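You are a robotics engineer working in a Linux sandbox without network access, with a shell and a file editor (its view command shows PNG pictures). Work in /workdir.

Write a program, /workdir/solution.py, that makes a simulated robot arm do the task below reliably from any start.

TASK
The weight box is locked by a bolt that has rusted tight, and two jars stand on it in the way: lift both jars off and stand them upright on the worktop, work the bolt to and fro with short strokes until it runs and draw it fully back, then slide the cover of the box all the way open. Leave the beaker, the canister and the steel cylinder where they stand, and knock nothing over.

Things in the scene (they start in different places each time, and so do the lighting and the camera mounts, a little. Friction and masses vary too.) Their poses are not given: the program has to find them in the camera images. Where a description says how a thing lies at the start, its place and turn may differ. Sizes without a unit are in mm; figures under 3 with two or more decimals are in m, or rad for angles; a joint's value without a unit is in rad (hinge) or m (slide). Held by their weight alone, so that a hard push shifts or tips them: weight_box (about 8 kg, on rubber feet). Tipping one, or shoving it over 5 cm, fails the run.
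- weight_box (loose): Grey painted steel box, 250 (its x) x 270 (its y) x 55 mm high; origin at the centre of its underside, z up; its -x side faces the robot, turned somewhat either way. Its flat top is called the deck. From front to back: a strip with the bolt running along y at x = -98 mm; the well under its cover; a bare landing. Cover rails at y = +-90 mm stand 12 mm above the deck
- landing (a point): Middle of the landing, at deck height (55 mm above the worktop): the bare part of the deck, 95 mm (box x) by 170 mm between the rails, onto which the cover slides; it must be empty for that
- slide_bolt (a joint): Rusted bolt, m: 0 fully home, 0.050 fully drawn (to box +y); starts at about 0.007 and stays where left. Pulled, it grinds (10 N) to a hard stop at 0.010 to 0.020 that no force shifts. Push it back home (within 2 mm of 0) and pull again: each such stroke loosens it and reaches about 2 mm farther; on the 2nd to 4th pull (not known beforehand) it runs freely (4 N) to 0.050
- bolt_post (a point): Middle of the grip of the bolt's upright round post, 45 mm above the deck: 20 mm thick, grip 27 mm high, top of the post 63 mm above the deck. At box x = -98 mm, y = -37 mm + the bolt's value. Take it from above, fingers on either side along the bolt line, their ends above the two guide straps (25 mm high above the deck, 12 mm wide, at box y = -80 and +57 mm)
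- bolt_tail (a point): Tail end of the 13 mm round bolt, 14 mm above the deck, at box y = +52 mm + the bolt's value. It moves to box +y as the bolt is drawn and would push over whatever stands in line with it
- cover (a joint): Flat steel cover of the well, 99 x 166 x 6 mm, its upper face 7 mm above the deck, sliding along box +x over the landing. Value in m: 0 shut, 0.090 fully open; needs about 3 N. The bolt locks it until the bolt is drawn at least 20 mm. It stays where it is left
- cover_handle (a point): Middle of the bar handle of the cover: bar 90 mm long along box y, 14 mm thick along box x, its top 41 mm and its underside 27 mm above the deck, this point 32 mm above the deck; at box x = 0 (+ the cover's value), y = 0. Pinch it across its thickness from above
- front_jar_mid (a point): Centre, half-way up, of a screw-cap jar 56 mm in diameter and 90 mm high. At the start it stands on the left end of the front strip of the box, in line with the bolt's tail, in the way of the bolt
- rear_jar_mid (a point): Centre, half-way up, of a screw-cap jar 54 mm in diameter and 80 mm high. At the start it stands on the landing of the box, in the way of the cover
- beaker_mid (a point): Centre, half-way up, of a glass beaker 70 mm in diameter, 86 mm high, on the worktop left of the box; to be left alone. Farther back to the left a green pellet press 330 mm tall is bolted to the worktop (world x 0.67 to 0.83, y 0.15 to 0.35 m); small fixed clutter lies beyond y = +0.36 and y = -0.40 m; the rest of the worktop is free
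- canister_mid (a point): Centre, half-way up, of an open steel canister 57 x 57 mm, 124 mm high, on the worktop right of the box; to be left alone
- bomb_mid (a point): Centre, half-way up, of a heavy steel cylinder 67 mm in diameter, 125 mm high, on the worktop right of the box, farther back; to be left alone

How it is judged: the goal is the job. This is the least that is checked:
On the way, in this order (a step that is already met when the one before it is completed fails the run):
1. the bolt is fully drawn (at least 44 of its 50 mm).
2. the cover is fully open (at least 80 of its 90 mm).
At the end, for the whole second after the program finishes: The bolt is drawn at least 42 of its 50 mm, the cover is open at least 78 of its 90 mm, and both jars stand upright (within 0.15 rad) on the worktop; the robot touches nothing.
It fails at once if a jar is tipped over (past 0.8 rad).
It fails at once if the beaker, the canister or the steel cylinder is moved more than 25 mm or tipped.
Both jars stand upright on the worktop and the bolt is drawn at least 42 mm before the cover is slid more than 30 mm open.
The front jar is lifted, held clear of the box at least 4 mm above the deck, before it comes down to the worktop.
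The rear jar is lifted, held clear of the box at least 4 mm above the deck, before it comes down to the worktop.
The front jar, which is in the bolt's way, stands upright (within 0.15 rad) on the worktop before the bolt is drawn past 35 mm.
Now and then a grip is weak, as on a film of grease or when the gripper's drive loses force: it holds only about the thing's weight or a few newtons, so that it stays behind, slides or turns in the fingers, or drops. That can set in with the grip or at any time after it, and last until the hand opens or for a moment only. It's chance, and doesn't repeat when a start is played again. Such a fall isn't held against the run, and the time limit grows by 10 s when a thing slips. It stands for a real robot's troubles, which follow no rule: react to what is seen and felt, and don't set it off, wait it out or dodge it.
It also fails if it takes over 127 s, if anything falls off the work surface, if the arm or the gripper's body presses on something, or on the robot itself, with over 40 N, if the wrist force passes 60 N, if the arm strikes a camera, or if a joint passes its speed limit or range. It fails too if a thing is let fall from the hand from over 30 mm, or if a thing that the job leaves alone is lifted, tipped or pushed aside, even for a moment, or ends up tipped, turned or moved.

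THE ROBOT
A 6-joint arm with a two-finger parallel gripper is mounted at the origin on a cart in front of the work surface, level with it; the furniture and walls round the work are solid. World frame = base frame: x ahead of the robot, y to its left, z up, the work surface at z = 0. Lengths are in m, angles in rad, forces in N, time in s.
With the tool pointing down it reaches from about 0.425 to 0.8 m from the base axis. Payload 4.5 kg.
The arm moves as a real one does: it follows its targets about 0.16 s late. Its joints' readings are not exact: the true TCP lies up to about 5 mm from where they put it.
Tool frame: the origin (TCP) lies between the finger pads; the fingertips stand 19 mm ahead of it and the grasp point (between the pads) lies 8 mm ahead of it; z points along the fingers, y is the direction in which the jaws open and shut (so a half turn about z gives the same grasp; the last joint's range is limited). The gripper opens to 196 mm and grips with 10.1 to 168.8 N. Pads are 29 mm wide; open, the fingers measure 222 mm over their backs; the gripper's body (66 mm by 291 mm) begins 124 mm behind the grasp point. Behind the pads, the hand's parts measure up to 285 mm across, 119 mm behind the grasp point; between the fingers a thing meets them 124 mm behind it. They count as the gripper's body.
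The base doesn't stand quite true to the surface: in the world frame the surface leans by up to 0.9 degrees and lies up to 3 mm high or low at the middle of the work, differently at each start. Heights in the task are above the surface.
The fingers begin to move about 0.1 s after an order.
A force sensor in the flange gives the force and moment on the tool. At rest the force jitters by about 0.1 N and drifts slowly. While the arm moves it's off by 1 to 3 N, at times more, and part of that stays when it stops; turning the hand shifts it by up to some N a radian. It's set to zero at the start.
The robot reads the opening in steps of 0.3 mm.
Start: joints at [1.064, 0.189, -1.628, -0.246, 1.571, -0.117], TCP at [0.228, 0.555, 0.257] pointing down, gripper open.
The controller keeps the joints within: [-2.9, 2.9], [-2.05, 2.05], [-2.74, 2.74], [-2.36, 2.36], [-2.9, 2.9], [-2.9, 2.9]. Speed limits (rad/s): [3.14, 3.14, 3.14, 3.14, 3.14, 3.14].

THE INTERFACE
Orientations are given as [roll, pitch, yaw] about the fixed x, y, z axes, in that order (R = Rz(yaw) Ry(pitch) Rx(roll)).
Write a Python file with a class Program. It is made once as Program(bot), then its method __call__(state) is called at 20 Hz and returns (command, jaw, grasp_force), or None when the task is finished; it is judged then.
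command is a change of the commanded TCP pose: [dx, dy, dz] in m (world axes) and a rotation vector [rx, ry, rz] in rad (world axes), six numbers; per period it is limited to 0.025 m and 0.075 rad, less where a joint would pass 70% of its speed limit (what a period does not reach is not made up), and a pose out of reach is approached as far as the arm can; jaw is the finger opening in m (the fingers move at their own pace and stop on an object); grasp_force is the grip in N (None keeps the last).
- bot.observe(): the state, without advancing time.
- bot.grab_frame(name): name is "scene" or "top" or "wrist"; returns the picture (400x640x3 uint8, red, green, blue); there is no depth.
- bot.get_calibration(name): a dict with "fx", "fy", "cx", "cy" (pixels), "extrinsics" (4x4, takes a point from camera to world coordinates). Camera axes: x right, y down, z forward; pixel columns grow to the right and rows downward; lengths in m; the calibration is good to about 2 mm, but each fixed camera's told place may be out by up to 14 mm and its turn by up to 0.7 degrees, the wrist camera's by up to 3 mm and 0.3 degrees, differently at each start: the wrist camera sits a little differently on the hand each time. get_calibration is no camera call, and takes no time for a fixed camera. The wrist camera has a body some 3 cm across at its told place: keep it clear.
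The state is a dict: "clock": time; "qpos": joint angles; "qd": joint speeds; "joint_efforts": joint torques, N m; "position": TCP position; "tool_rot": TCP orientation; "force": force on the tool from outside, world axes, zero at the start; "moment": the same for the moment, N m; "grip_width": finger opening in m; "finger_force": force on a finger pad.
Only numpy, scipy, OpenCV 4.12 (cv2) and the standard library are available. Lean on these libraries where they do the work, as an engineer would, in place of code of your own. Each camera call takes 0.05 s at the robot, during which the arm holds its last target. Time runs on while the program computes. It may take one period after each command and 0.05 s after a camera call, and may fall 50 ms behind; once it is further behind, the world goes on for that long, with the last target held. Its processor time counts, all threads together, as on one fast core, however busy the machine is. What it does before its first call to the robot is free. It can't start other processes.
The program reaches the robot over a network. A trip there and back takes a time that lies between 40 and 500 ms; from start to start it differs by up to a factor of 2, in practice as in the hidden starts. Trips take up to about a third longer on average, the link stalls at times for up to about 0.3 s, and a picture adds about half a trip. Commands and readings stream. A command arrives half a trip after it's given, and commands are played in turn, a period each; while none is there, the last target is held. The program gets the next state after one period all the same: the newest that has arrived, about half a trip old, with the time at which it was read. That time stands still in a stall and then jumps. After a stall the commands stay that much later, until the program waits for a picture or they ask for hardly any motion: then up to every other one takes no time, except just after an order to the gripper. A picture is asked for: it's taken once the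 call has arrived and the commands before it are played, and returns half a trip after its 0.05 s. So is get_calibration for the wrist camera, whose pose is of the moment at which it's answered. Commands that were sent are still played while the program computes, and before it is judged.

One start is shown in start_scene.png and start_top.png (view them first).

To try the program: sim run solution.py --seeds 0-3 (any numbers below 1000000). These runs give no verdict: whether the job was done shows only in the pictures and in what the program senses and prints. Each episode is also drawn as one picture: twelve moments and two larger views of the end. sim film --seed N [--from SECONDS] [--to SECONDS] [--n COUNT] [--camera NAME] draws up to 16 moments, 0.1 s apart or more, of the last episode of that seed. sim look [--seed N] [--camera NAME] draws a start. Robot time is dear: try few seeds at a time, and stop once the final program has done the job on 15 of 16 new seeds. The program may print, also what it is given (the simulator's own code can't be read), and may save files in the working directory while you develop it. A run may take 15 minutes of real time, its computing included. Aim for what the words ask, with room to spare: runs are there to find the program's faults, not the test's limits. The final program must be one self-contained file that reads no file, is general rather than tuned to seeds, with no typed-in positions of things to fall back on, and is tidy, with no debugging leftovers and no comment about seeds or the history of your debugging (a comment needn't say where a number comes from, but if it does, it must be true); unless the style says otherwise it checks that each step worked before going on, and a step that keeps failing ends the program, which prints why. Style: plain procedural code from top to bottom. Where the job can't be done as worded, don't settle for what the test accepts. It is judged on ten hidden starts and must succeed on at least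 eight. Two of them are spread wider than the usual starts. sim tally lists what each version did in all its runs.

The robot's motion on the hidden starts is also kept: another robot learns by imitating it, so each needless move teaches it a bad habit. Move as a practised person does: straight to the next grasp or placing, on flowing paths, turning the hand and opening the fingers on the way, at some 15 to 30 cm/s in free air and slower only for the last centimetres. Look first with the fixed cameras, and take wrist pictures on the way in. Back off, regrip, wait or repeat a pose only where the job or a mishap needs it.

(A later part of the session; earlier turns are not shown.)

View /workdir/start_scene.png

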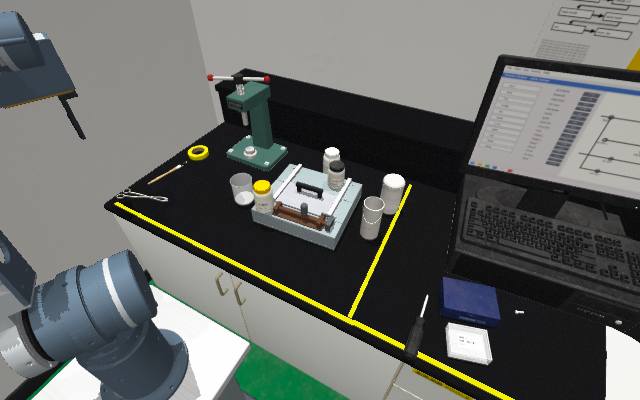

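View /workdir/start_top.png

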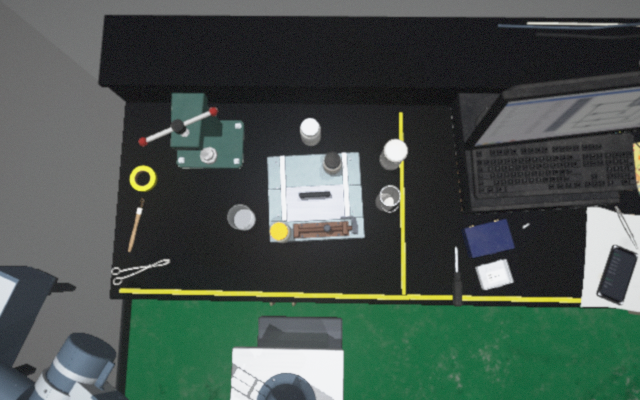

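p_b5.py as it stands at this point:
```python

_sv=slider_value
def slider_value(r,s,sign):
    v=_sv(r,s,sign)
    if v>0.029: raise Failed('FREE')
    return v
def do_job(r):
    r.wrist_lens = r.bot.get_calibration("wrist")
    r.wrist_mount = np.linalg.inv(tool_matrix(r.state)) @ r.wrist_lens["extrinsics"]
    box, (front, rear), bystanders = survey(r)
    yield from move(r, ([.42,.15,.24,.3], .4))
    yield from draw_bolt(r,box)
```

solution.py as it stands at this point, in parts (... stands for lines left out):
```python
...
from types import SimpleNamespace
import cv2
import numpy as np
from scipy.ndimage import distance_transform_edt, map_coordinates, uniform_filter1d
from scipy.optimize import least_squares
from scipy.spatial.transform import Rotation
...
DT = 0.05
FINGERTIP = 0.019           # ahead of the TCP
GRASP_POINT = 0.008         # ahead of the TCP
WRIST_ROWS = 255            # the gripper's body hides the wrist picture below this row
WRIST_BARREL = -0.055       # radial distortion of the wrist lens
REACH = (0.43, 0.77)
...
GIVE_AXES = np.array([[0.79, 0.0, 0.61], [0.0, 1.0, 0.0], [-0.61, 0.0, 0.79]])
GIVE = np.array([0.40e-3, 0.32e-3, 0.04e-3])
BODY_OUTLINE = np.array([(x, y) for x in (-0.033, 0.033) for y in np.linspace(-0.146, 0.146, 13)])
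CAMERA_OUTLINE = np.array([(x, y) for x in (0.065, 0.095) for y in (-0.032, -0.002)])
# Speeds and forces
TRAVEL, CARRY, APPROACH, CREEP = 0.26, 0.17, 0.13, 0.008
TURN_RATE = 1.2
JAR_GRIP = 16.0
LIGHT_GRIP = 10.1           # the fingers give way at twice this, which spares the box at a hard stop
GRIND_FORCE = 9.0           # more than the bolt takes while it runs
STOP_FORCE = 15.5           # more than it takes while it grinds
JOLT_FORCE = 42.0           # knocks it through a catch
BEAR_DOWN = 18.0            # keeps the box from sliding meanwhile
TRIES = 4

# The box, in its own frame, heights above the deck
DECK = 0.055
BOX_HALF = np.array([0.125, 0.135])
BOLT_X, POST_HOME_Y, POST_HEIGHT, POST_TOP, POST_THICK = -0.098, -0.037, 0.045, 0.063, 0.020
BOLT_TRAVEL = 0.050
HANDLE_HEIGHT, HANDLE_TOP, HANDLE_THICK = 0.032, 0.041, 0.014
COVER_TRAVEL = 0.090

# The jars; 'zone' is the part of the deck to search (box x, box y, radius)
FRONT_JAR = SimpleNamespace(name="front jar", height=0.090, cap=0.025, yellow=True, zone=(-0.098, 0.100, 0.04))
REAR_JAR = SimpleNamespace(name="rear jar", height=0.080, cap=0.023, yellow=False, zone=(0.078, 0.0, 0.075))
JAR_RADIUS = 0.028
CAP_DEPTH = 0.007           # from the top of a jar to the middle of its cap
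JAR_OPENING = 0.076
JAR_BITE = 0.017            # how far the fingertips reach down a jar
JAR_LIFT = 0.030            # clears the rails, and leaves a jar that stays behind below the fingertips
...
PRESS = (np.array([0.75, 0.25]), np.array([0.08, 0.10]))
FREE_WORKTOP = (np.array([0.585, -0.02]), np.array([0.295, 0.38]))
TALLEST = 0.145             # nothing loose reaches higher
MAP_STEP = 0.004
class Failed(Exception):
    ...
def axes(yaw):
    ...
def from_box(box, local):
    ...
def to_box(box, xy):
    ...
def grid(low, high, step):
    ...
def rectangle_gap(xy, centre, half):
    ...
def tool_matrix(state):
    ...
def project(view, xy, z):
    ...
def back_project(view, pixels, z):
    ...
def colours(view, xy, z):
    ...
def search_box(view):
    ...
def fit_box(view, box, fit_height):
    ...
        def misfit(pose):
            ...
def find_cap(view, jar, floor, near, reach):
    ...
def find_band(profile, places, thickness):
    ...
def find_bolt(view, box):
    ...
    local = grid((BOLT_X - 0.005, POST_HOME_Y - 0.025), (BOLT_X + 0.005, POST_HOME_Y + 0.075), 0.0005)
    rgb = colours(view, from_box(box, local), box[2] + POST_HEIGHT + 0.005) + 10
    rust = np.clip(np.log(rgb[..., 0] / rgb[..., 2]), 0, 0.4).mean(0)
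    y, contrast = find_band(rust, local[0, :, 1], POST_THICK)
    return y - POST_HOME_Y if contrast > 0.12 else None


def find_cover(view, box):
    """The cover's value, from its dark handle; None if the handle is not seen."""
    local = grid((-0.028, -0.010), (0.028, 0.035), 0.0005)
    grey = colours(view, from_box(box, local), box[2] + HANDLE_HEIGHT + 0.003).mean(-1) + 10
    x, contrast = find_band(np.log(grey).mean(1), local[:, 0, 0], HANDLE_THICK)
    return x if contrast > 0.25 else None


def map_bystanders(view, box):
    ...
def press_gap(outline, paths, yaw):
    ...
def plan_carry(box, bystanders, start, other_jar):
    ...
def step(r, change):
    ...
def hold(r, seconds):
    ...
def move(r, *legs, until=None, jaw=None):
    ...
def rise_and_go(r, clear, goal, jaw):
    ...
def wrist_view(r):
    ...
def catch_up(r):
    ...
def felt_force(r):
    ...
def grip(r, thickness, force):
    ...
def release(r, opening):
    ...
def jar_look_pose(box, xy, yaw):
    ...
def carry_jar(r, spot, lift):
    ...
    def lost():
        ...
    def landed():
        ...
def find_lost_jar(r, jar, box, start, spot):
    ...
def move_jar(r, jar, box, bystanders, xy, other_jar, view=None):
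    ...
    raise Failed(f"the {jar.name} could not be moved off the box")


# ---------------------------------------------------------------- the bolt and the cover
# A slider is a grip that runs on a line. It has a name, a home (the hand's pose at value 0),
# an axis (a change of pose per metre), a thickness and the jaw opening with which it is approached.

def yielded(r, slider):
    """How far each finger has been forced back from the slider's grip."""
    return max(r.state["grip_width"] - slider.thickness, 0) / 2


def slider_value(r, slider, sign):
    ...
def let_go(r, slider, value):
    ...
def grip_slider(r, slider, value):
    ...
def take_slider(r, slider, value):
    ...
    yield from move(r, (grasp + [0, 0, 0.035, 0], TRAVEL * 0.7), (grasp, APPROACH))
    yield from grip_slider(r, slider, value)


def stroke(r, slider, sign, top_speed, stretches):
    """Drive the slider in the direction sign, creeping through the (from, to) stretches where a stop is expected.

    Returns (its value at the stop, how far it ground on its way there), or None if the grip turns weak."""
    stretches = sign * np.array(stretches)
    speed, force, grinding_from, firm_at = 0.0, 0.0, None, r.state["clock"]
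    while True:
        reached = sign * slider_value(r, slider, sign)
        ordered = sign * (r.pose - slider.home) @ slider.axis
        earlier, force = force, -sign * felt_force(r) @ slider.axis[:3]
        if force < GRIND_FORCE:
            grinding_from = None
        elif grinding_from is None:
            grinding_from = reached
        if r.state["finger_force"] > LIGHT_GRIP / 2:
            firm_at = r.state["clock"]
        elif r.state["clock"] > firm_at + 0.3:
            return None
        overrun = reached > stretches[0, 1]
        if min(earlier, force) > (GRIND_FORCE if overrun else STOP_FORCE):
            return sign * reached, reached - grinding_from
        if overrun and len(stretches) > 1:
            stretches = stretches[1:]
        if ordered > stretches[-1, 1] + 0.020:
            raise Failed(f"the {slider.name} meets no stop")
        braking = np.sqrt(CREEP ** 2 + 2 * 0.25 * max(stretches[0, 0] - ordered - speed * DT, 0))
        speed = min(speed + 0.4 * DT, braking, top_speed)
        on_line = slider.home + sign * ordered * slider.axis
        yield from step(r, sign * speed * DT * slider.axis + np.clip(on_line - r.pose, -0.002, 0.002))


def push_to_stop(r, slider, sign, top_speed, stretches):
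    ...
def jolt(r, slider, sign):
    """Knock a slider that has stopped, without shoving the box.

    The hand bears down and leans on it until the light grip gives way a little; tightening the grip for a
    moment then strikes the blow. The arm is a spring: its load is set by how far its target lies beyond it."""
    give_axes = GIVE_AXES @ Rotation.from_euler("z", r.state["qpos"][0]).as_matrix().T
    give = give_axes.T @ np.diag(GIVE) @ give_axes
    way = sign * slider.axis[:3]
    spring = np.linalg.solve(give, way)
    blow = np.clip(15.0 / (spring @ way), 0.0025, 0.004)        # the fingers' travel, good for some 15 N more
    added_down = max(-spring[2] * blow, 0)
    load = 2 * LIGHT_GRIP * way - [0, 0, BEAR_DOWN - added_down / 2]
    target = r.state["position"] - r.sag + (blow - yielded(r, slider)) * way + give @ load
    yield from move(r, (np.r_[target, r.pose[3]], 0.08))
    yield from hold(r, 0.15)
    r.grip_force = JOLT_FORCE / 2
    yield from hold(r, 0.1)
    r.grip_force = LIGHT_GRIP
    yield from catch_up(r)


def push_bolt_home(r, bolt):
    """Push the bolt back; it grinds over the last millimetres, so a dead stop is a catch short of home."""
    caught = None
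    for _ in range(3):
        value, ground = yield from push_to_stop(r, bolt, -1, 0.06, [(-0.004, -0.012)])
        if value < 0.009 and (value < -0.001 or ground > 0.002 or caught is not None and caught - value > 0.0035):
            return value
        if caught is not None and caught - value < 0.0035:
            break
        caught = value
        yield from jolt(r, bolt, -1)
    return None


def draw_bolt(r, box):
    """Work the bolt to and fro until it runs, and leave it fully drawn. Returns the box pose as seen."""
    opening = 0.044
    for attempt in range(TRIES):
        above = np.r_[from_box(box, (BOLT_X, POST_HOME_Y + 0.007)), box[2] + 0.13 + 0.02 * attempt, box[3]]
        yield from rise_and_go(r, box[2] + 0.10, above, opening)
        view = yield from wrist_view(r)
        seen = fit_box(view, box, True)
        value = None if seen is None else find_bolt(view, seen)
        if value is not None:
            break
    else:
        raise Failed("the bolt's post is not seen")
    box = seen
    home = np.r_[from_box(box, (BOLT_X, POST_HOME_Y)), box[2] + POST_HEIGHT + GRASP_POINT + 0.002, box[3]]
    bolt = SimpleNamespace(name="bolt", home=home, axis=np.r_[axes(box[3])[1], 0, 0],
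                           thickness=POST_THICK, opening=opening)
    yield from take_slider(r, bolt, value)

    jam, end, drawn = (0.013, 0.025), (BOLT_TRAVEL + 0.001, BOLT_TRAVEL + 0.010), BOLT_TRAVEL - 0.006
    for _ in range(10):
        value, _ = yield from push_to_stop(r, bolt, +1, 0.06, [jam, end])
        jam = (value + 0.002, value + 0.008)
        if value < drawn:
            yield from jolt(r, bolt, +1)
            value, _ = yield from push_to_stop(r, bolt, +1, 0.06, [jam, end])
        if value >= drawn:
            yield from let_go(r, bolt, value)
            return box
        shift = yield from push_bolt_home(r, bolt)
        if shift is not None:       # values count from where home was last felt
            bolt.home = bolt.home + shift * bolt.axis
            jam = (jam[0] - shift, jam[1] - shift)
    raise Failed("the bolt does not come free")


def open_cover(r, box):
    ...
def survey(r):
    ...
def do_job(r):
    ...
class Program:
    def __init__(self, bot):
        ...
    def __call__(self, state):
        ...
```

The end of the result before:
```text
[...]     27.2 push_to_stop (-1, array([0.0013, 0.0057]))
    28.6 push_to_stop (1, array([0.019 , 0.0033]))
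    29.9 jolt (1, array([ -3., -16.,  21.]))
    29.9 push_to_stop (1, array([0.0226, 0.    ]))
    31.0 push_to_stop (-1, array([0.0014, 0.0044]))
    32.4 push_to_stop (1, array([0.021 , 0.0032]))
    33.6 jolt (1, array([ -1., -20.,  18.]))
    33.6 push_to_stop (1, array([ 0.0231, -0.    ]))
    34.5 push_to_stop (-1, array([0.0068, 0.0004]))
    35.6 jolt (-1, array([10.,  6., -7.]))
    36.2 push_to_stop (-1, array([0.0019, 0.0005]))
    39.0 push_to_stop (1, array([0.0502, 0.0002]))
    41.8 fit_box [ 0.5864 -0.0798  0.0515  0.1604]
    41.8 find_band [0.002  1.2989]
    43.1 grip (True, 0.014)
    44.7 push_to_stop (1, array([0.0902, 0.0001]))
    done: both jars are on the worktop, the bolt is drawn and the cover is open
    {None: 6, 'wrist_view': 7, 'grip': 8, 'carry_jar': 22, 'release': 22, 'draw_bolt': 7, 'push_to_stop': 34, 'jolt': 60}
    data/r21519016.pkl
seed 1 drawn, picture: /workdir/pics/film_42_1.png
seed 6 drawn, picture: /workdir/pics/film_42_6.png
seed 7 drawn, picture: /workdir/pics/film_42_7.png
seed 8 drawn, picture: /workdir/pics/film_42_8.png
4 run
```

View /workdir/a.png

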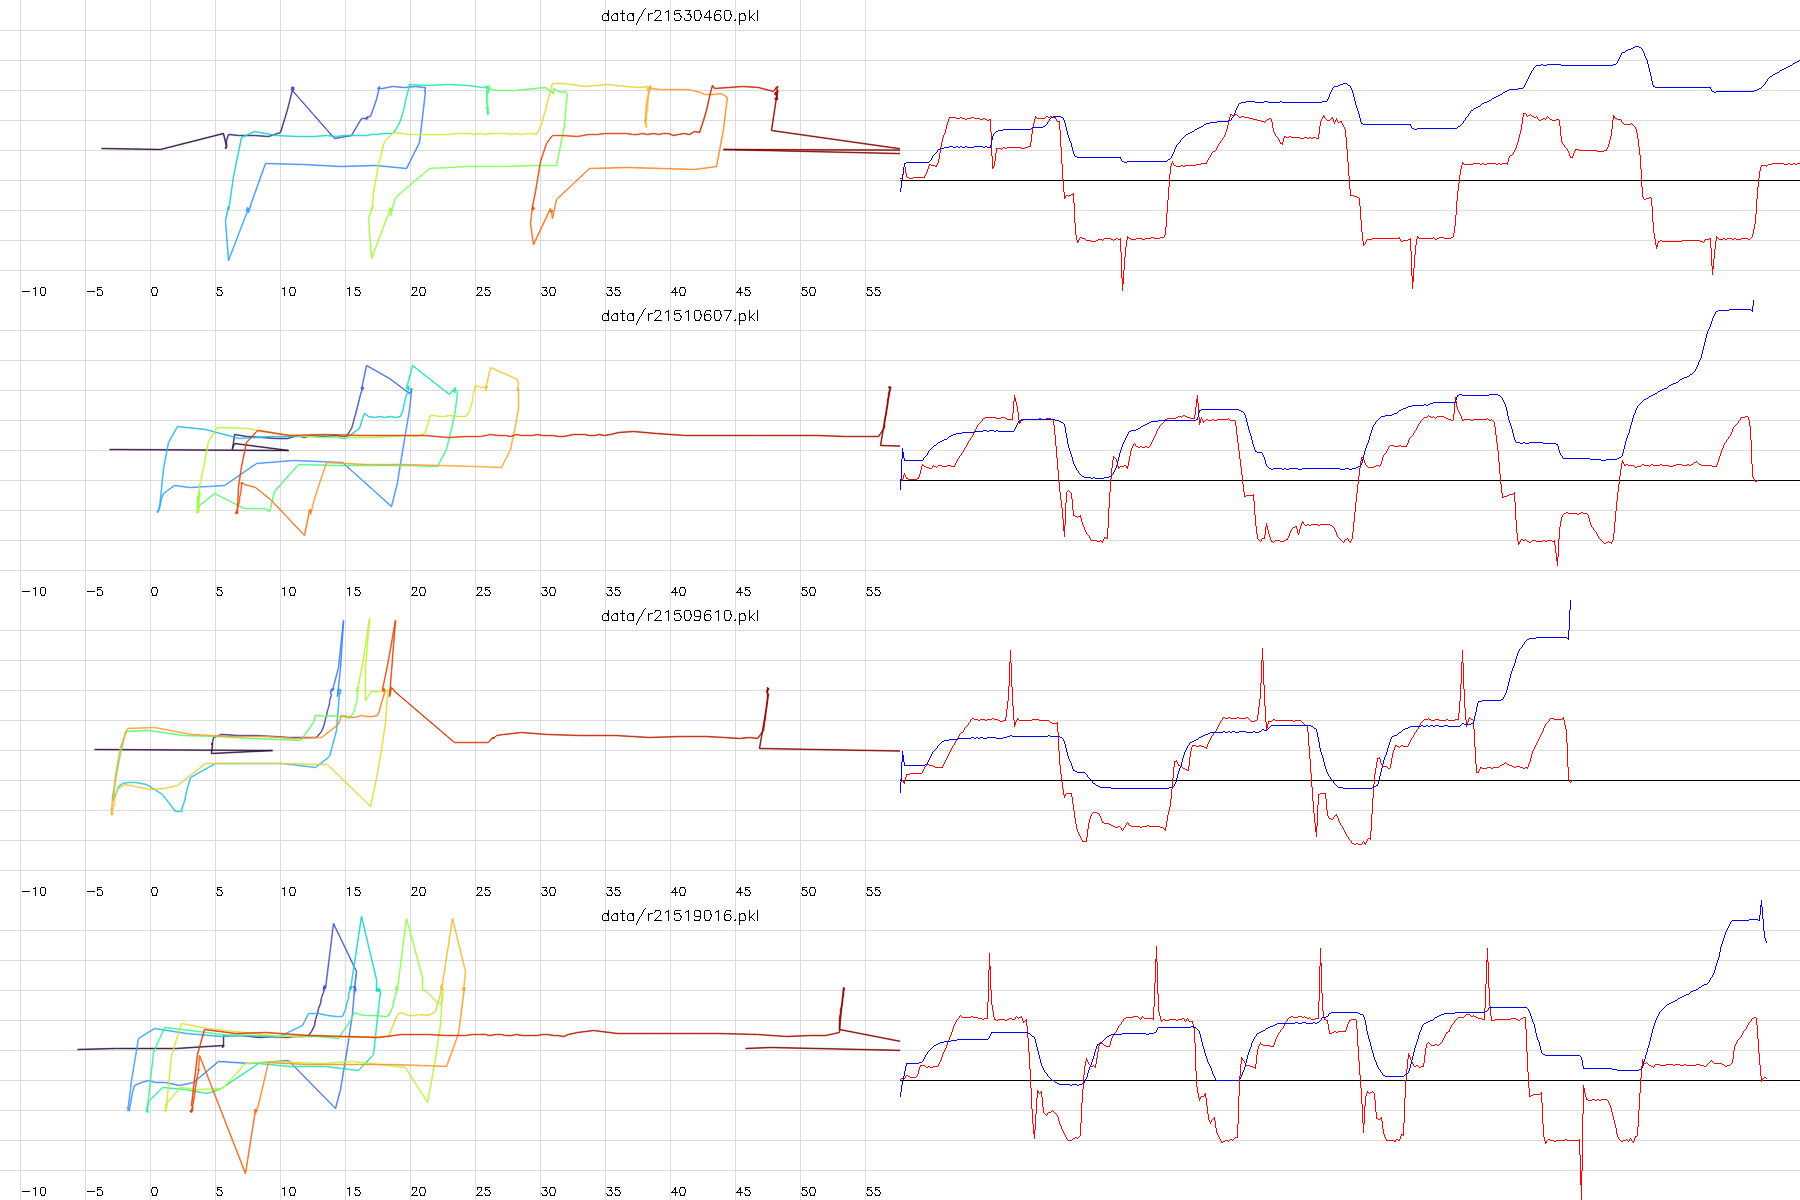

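```bash
cd /workdir; python3 - <<'E'
from solution import *
import pickle
np.set_printoptions(precision=1,suppress=True,linewidth=190)
ims=[]
for f in ['r21530460','r21510607','r21509610','r21519016','r21309416','r21282472']:
    log,pics,ev,b=pickle.load(open(f'data/{f}.pkl','rb'));b=b if b is not None else [o for n,o in ev if n=='fit_box'][-1]
    M=Rotation.from_euler('z',b[3]).as_matrix();print(f,'diff',[round(l['qpos'][0]-b[3],2) for l in log if l['tag']=='jolt'][0])
    for i,l in enumerate(log):
        if l['tag']=='jolt' and np.linalg.norm(l['force'])>44 and np.linalg.norm(l['force'])>=max(np.linalg.norm(k['force']) for k in log[i-3:i+3]):
            print('  ',*[((k['force']-k['f0'])@M,k['grip_width'].__round__(4)) for k in log[i-1:i+3]])
    if len(pics)>4: ims.append(pics[-1]['image'][:,:,::-1])
cv2.imwrite('a.png',cv2.resize(np.vstack([np.hstack(ims[:2]),np.hstack(ims[2:4])]),None,fx=1.5,fy=1.5))
E
```

View /workdir/a.png

```text
r21530460 diff -0.71
   (array([-6.7, 19.4, 19.7]), 0.0271) (array([-10. ,  36.9,  29.2]), 0.0193) (array([-4.1, 23.6, 18.2]), 0.0193) (array([-0.2, 19. , 12.9]), 0.0202)
   (array([-5.8, 19.6, 20.2]), 0.0271) (array([-10.,  36.,  29.]), 0.0193) (array([-3.1, 22.9, 16.8]), 0.0193) (array([ 0.4, 18.7, 11.5]), 0.0202)
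   (array([-4.9, 19.6, 19.6]), 0.0267) (array([-9.8, 31.5, 29.3]), 0.0193) (array([-4. , 24.4, 18.8]), 0.0193) (array([ 0.1, 19. , 12.4]), 0.0202)
r21510607 diff -0.17
r21509610 diff 0.18
   (array([-12.8, -27.5,  28.4]), 0.0286) (array([-22.6, -43.2,  38.7]), 0.0199) (array([ -5.1, -27.1,  19.3]), 0.0205) (array([  3.8, -17.8,  11.6]), 0.0267)
   (array([ -9. , -28.6,  24. ]), 0.0286) (array([-21.9, -43.9,  38. ]), 0.0196) (array([ -5.3, -27.6,  19.1]), 0.0205) (array([  4.7, -16.6,   9.8]), 0.0264)
   (array([-12.7, -28.1,  27.5]), 0.0289) (array([-19.8, -43.1,  34.7]), 0.0199) (array([  1. , -26.2,  12.9]), 0.0205) (array([  6.6, -17.8,   7.2]), 0.0264)
r21519016 diff -0.55
   (array([-6. , 20. , 18.7]), 0.0283) (array([-18. ,  41.1,  33.1]), 0.0252) (array([13.4,  1.8, -7.4]), 0.0193) (array([10.1,  6.6, -6.4]), 0.0196)
r21309416 diff 0.05
   (array([ -4.7, -20.5,  21.2]), 0.0274) (array([-12.1, -43.1,  29.9]), 0.0239) (array([ -9.7, -32. ,  28.6]), 0.0196) (array([-10.1, -30.7,  27.8]), 0.0196)
   (array([  0.2, -20. ,  16. ]), 0.0274) (array([ -6.2, -44.5,  23.8]), 0.0239) (array([ -4.6, -32.6,  22.9]), 0.0196) (array([ -4.7, -30.8,  22.7]), 0.0196)
   (array([12.5, 20. ,  4.3]), 0.0302) (array([15.5, 42.7,  0.4]), 0.0261) (array([ 8.5, 21.5,  7.6]), 0.0193) (array([ 7.8, 14. , 10.4]), 0.0193)
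   (array([  1. , -20.6,  14.7]), 0.0277) (array([ -4.5, -44.4,  23.3]), 0.0243) (array([ -3.6, -31.9,  21.9]), 0.0196) (array([ -3.9, -30.7,  21. ]), 0.0196)
   (array([10.3, 20.1,  7.6]), 0.0299) (array([13.7, 43.2,  5.1]), 0.0261) (array([ 9.5, 20.3,  9.7]), 0.0193) (array([ 8.8, 14.3,  9.2]), 0.0193)
r21282472 diff 0.17
   (array([ -4.4, -20.4,  20.9]), 0.0299) (array([-21.2, -46. ,  37.9]), 0.0208) (array([-12.7, -34.5,  33.1]), 0.0196) (array([  0.7, -11.8,  19. ]), 0.0196)
```

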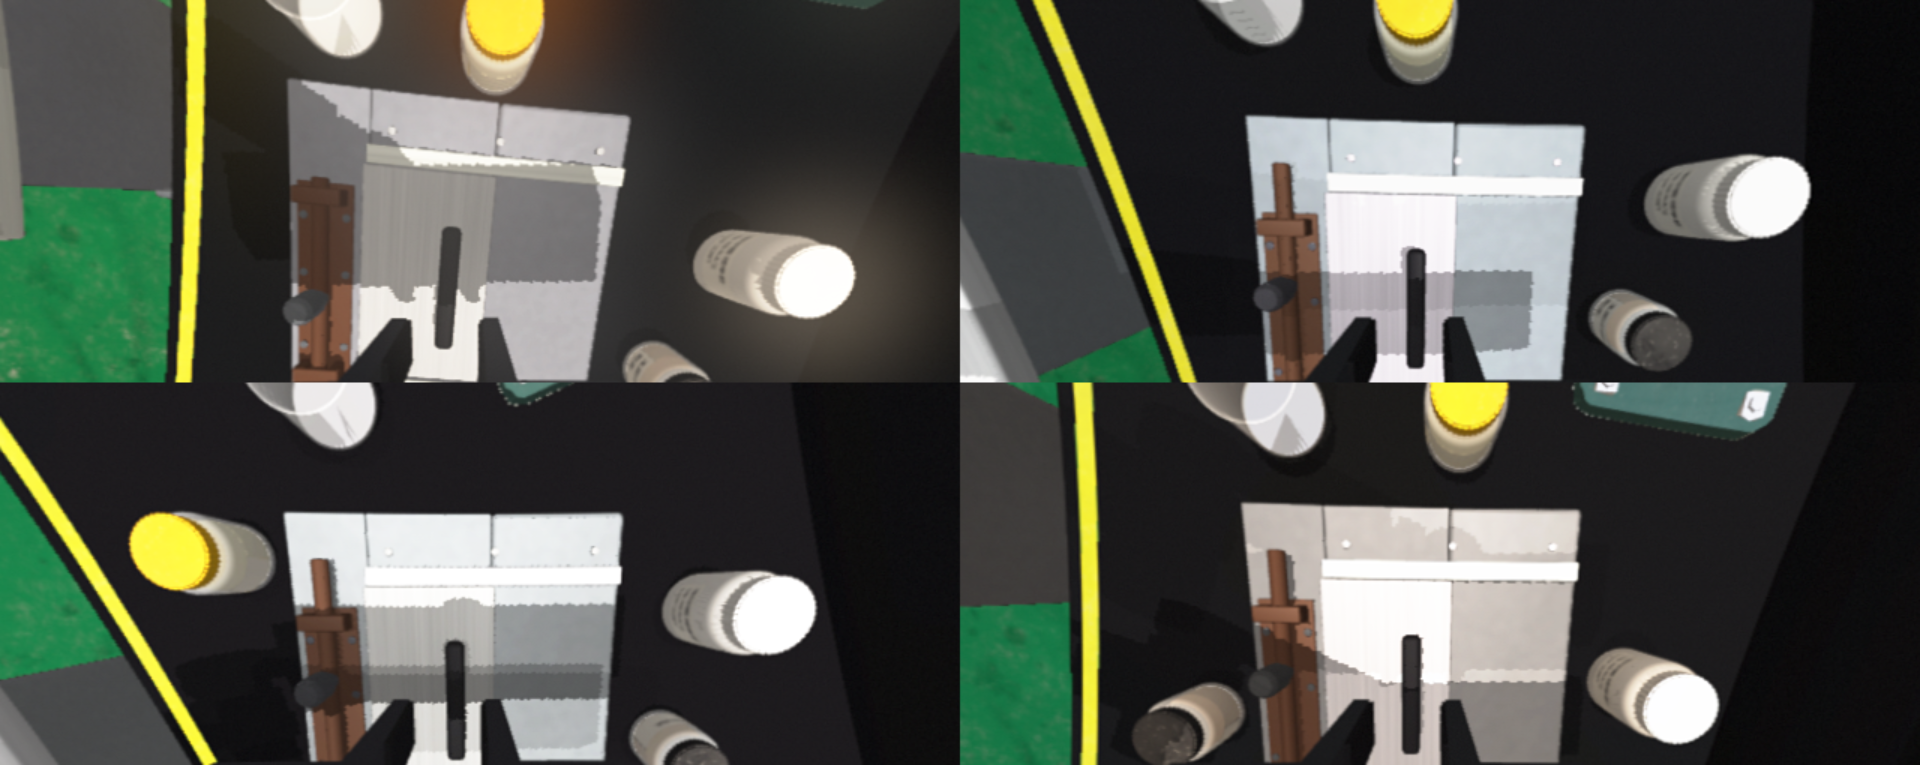

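```bash
cd /workdir; python3 - <<'E'
s=open('solution.py').read()
def rep(a,b):
    global s
    assert s.count(a)==1,a
    s=s.replace(a,b)
rep("JOLT_FORCE = 42.0 ","JOLT_FORCE = 38.0 ")
rep('''def yielded(r, slider):''','''def arm_give(r):
    """The hand's compliance matrix in world axes, m/N."""
    directions = GIVE_AXES @ Rotation.from_euler("z", r.state["qpos"][0]).as_matrix().T
    return directions.T @ np.diag(GIVE) @ directions


def yielded(r, slider):''')
rep('''    Returns (its value at the stop, how far it ground on its way there), or None if the grip turns weak."""
    stretches = sign * np.array(stretches)
''','''    Where the springy arm, held up by the stop, would lift the box and let it slide, the target dips on the way in.
    Returns (the value at the stop, how far the slider ground on its way there), or None if the grip turns weak."""
    stretches = sign * np.array(stretches)
    way = sign * slider.axis[:3]
    bend = arm_give(r) @ way
    dip = np.r_[bend / (bend @ way) - way, 0] * (np.linalg.solve(arm_give(r), way)[2] > 0)
''')
rep("-sign * felt_force(r) @ slider.axis[:3]","-felt_force(r) @ way")
rep('''        on_line = slider.home + sign * ordered * slider.axis
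        yield from step(r, sign * speed * DT * slider.axis + np.clip(on_line - r.pose, -0.002, 0.002))
''','''        on_path = slider.home + sign * ordered * slider.axis + dip * np.clip(ordered - stretches[0, 0] + 0.010, 0, 0.028)
        yield from step(r, sign * speed * DT * slider.axis + np.clip(on_path - r.pose, -0.002, 0.002))
''')
rep('''    give_axes = GIVE_AXES @ Rotation.from_euler("z", r.state["qpos"][0]).as_matrix().T
    give = give_axes.T @ np.diag(GIVE) @ give_axes
''','''    give = arm_give(r)
''')
rep("BEAR_DOWN - added_down / 2]","max(BEAR_DOWN - added_down, 6.0)]")
rep("0.0025, 0.004) ","0.003, 0.004) ")
a=s.index("def push_bolt_home(");b=s.index("def draw_bolt")
s=s[:a]+'''def push_bolt_home(r, bolt):
    """Push the bolt back, and count its values anew from what is felt there, in case the box has crept.

    It grinds over the last millimetres before home; a dead stop without grinding is a catch short of home."""
    stretch = [(-0.004, -0.012)]
    value, ground = yield from push_to_stop(r, bolt, -1, 0.06, stretch)
    for _ in range(2):
        if ground > 0.002 or value < -0.001:
            break
        caught = value
        yield from jolt(r, bolt, -1)
        value, ground = yield from push_to_stop(r, bolt, -1, 0.06, stretch)
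        if caught - value < 0.0035:
            value -= BOLT_CATCH
            break
        if caught < 2 * BOLT_CATCH:
            break
    shift = min(value, 0.008)
    bolt.home = bolt.home + shift * bolt.axis
    return shift


'''+s[b:]
rep("BOLT_TRAVEL = 0.050\n","BOLT_TRAVEL, BOLT_CATCH = 0.050, 0.0055\nTAIL_HOME_Y, TAIL_HEIGHT = 0.052, 0.014\n")
a=s.index("    jam, end, drawn =");b=s.index('    raise Failed("the bolt does not come free")')
s=s[:a]+'''    jam, end = np.array([0.013, 0.026]), (BOLT_TRAVEL + 0.001, BOLT_TRAVEL + 0.010)
    drawn, creep = BOLT_TRAVEL - 0.006, 0.0
    for _ in range(10):
        value, _ = yield from push_to_stop(r, bolt, +1, 0.06, [jam, end])
        jam = value + np.array([0.002, 0.008])
        if value < drawn:
            yield from jolt(r, bolt, +1)
            value = slider_value(r, bolt, +1)
            if value > jam[0] + 0.002 and -felt_force(r) @ bolt.axis[:3] < STOP_FORCE:
                value, _ = yield from push_to_stop(r, bolt, +1, 0.06, [jam, end])
        if value >= drawn:
            yield from let_go(r, bolt, value)
            return box
        shift = yield from push_bolt_home(r, bolt)
        jam, creep = np.minimum(jam, value + np.array([0.002, 0.008])) - shift, creep + shift
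        if abs(creep) > 0.025:
            raise Failed("the box slides along with the bolt")
'''+s[b:]
rep("jam, creep = np.minimum(jam, value + np.array([0.002, 0.008])) - shift, creep + shift","jam, creep = value - shift + np.array([-0.001, 0.005]), creep + shift")
rep('''def find_cover(''','''def find_tail(view, box):
    """The bolt's value, from where its rusty tail ends over the grey deck."""
    local = grid((BOLT_X - 0.003, TAIL_HOME_Y), (BOLT_X + 0.003, TAIL_HOME_Y + 0.07), 0.0005)
    rgb = colours(view, from_box(box, local), box[2] + TAIL_HEIGHT + 0.003) + 10
    rust = np.log(rgb[..., 0] / rgb[..., 2]).mean(0)
    return local[0, np.cumsum(rust - (rust[:10].mean() + rust[-10:].mean()) / 2).argmax(), 1] - TAIL_HOME_Y


def find_cover(''')
open('solution.py','w').write(s)
t=open('p_b5.py').read().replace("if v>0.029:","if sign>0 and v>0.031:")
open('p_b5.py','w').write(t)
E
cat > mk5.sh <<'E'
(sed 's/box\[2\] + 0.10, above/box[2] + 0.18, above/' solution.py; cat p_b5.py; echo TOUCH=0; cat dbg_tail.py) > dbg.py
E
python3 - <<'E'
from solution import *
import pickle
for f in ['r21530460','r21510607','r21509610','r21519016']:
    log,pics,ev,b=pickle.load(open(f'data/{f}.pkl','rb'));b=[o for n,o in ev if n=='fit_box'][-1];print(find_tail(pics[-1],b))
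E
sh mk5.sh; sim run dbg.py --seeds 0,1,3,7 | grep -v 'fit_box\|find_' | tee o.txt; TS=50 python3 st.py $(grep -o 'data/r.*pkl' o.txt)
```

View /workdir/a.png

```text
0.017000000000000008
0.04950000000000004
0.04900000000000004
0.04950000000000004
seed 0: ran (42.83 s)
  peaks (forces smoothed over 0.04 s; joint_speed as a share of its limit): {'wrist_N': 41.37, 'joint_speed': 0.28}
  printed:
    5.6 grip (True, 0.0196)
    7.3 push_to_stop (1, array([0.0156, 0.0038]))
    8.6 jolt (1, array([ -4., -20.,  19.]))
    9.6 push_to_stop (-1, array([0.0042, 0.0006]))
    10.9 jolt (-1, array([ 5., 20., 17.]))
    10.9 push_to_stop (-1, array([ 0.0038, -0.    ]))
    12.7 push_to_stop (1, array([0.0174, 0.0005]))
    14.0 jolt (1, array([  0., -20.,  15.]))
    14.9 push_to_stop (-1, array([0.0058, 0.0007]))
    16.2 jolt (-1, array([ 8., 20., 13.]))
    16.3 push_to_stop (-1, array([ 0.0055, -0.    ]))
    18.0 push_to_stop (1, array([0.0177, 0.0005]))
    19.3 jolt (1, array([  1., -20.,  13.]))
    20.3 push_to_stop (-1, array([0.0058, 0.0008]))
    21.6 jolt (-1, array([ 8., 20., 11.]))
    21.6 push_to_stop (-1, array([0.0003, 0.    ]))
    23.6 push_to_stop (1, array([0.0191, 0.0033]))
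    24.9 jolt (1, array([  4., -20.,   9.]))
    25.9 push_to_stop (-1, array([0.0054, 0.0007]))
    27.2 jolt (-1, array([ 9., 20.,  9.]))
    27.2 push_to_stop (-1, array([ 0.0052, -0.    ]))
    29.0 push_to_stop (1, array([0.0195, 0.0005]))
    30.3 jolt (1, array([  4., -20.,   9.]))
    31.4 push_to_stop (-1, array([0.0057, 0.0006]))
    32.7 jolt (-1, array([ 7., 19.,  6.]))
    32.7 push_to_stop (-1, array([-0.0001,  0.    ]))
    34.7 push_to_stop (1, array([0.0211, 0.0034]))
    36.0 jolt (1, array([  2., -21.,   7.]))
    37.0 push_to_stop (-1, array([0.0055, 0.0004]))
    38.3 jolt (-1, array([ 5., 14.,  3.]))
    38.8 push_to_stop (-1, array([-0.0021,  0.0002]))
    giving up: FREE
    {None: 5, 'draw_bolt': 10, 'wrist_view': 11, 'grip': 10, 'push_to_stop': 32, 'jolt': 51}
    data/r21702912.pkl
seed 1: ran (30.26 s, 0.09 s of it while the program computed)
  peaks (forces smoothed over 0.04 s; joint_speed as a share of its limit): {'wrist_N': 50.25, 'joint_speed': 0.28}
  printed:
    6.3 grip (True, 0.0196)
    7.9 push_to_stop (1, array([0.0125, 0.0005]))
    9.2 jolt (1, array([ -1., -10.,  20.]))
    9.8 push_to_stop (1, array([0.0187, 0.0003]))
    10.9 push_to_stop (-1, array([0.0052, 0.0002]))
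    12.3 jolt (-1, array([ 2., 20., 10.]))
    12.4 push_to_stop (-1, array([ 0.0048, -0.    ]))
    14.3 push_to_stop (1, array([0.0194, 0.0004]))
    15.7 jolt (1, array([ -1., -19.,  19.]))
    16.8 push_to_stop (-1, array([0.0093, 0.0004]))
    18.2 jolt (-1, array([11.,  4., -9.]))
    18.9 push_to_stop (-1, array([0.004 , 0.0008]))
    21.1 push_to_stop (1, array([0.0209, 0.0032]))
    22.5 jolt (1, array([ -2., -18.,  18.]))
    23.6 push_to_stop (-1, array([0.0088, 0.0001]))
    25.0 jolt (-1, array([ 8.,  5., -8.]))
    25.7 push_to_stop (-1, array([0.0041, 0.0004]))
    giving up: FREE
    {None: 5, 'draw_bolt': 7, 'wrist_view': 5, 'grip': 5, 'push_to_stop': 29, 'jolt': 54}
    data/r21665722.pkl
seed 3: ran (24.63 s, 0.07 s of it while the program computed)
  peaks (forces smoothed over 0.04 s; joint_speed as a share of its limit): {'wrist_N': 36.65, 'joint_speed': 0.28}
  printed:
    5.3 grip (True, 0.0193)
    7.0 push_to_stop (1, array([0.016 , 0.0007]))
    8.2 jolt (1, array([ -0., -21.,  19.]))
    9.7 push_to_stop (-1, array([-0.0014,  0.0047]))
    11.3 push_to_stop (1, array([0.0188, 0.0034]))
    12.5 jolt (1, array([ -1., -20.,  19.]))
    13.4 push_to_stop (-1, array([0.0062, 0.0008]))
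    14.5 jolt (-1, array([13., 10., -4.]))
    15.2 push_to_stop (-1, array([-0.0004,  0.0012]))
    16.8 push_to_stop (1, array([0.0207, 0.0033]))
    18.0 jolt (1, array([ -1., -20.,  19.]))
    19.0 push_to_stop (-1, array([0.0064, 0.0006]))
    20.2 jolt (-1, array([13., 10., -4.]))
    20.8 push_to_stop (-1, array([0.0006, 0.0007]))
    giving up: FREE
    {None: 5, 'draw_bolt': 5, 'wrist_view': 4, 'grip': 2, 'push_to_stop': 29, 'jolt': 41}
    data/r21662789.pkl
seed 7: ran (22.67 s, 0.09 s of it while the program computed)
  peaks (forces smoothed over 0.04 s; joint_speed as a share of its limit): {'wrist_N': 50.28, 'joint_speed': 0.28}
  printed:
    5.7 grip (True, 0.0196)
    7.3 push_to_stop (1, array([0.0146, 0.0005]))
    8.6 jolt (1, array([ -0., -20.,  14.]))
    9.7 push_to_stop (-1, array([0.0031, 0.0004]))
    11.1 jolt (-1, array([ 2., 16., 18.]))
    11.1 push_to_stop (-1, array([-0.0024, -0.    ]))
    13.1 push_to_stop (1, array([0.0189, 0.0033]))
    14.4 jolt (1, array([  2., -21.,  10.]))
    15.5 push_to_stop (-1, array([0.0053, 0.0007]))
    16.9 jolt (-1, array([ 1., 14., 19.]))
    17.4 push_to_stop (-1, array([-0.0008,  0.0002]))
    19.1 push_to_stop (1, array([0.0209, 0.0033]))
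    20.5 jolt (1, array([14., -4., -5.]))
    giving up: FREE
    {None: 5, 'draw_bolt': 6, 'wrist_view': 4, 'grip': 5, 'push_to_stop': 29, 'jolt': 57}
    data/r21660205.pkl
seed 0 drawn, picture: /workdir/pics/film_46_0.png
seed 1 drawn, picture: /workdir/pics/film_46_1.png
seed 3 drawn, picture: /workdir/pics/film_46_3.png
seed 7 drawn, picture: /workdir/pics/film_46_7.png
4 run
```

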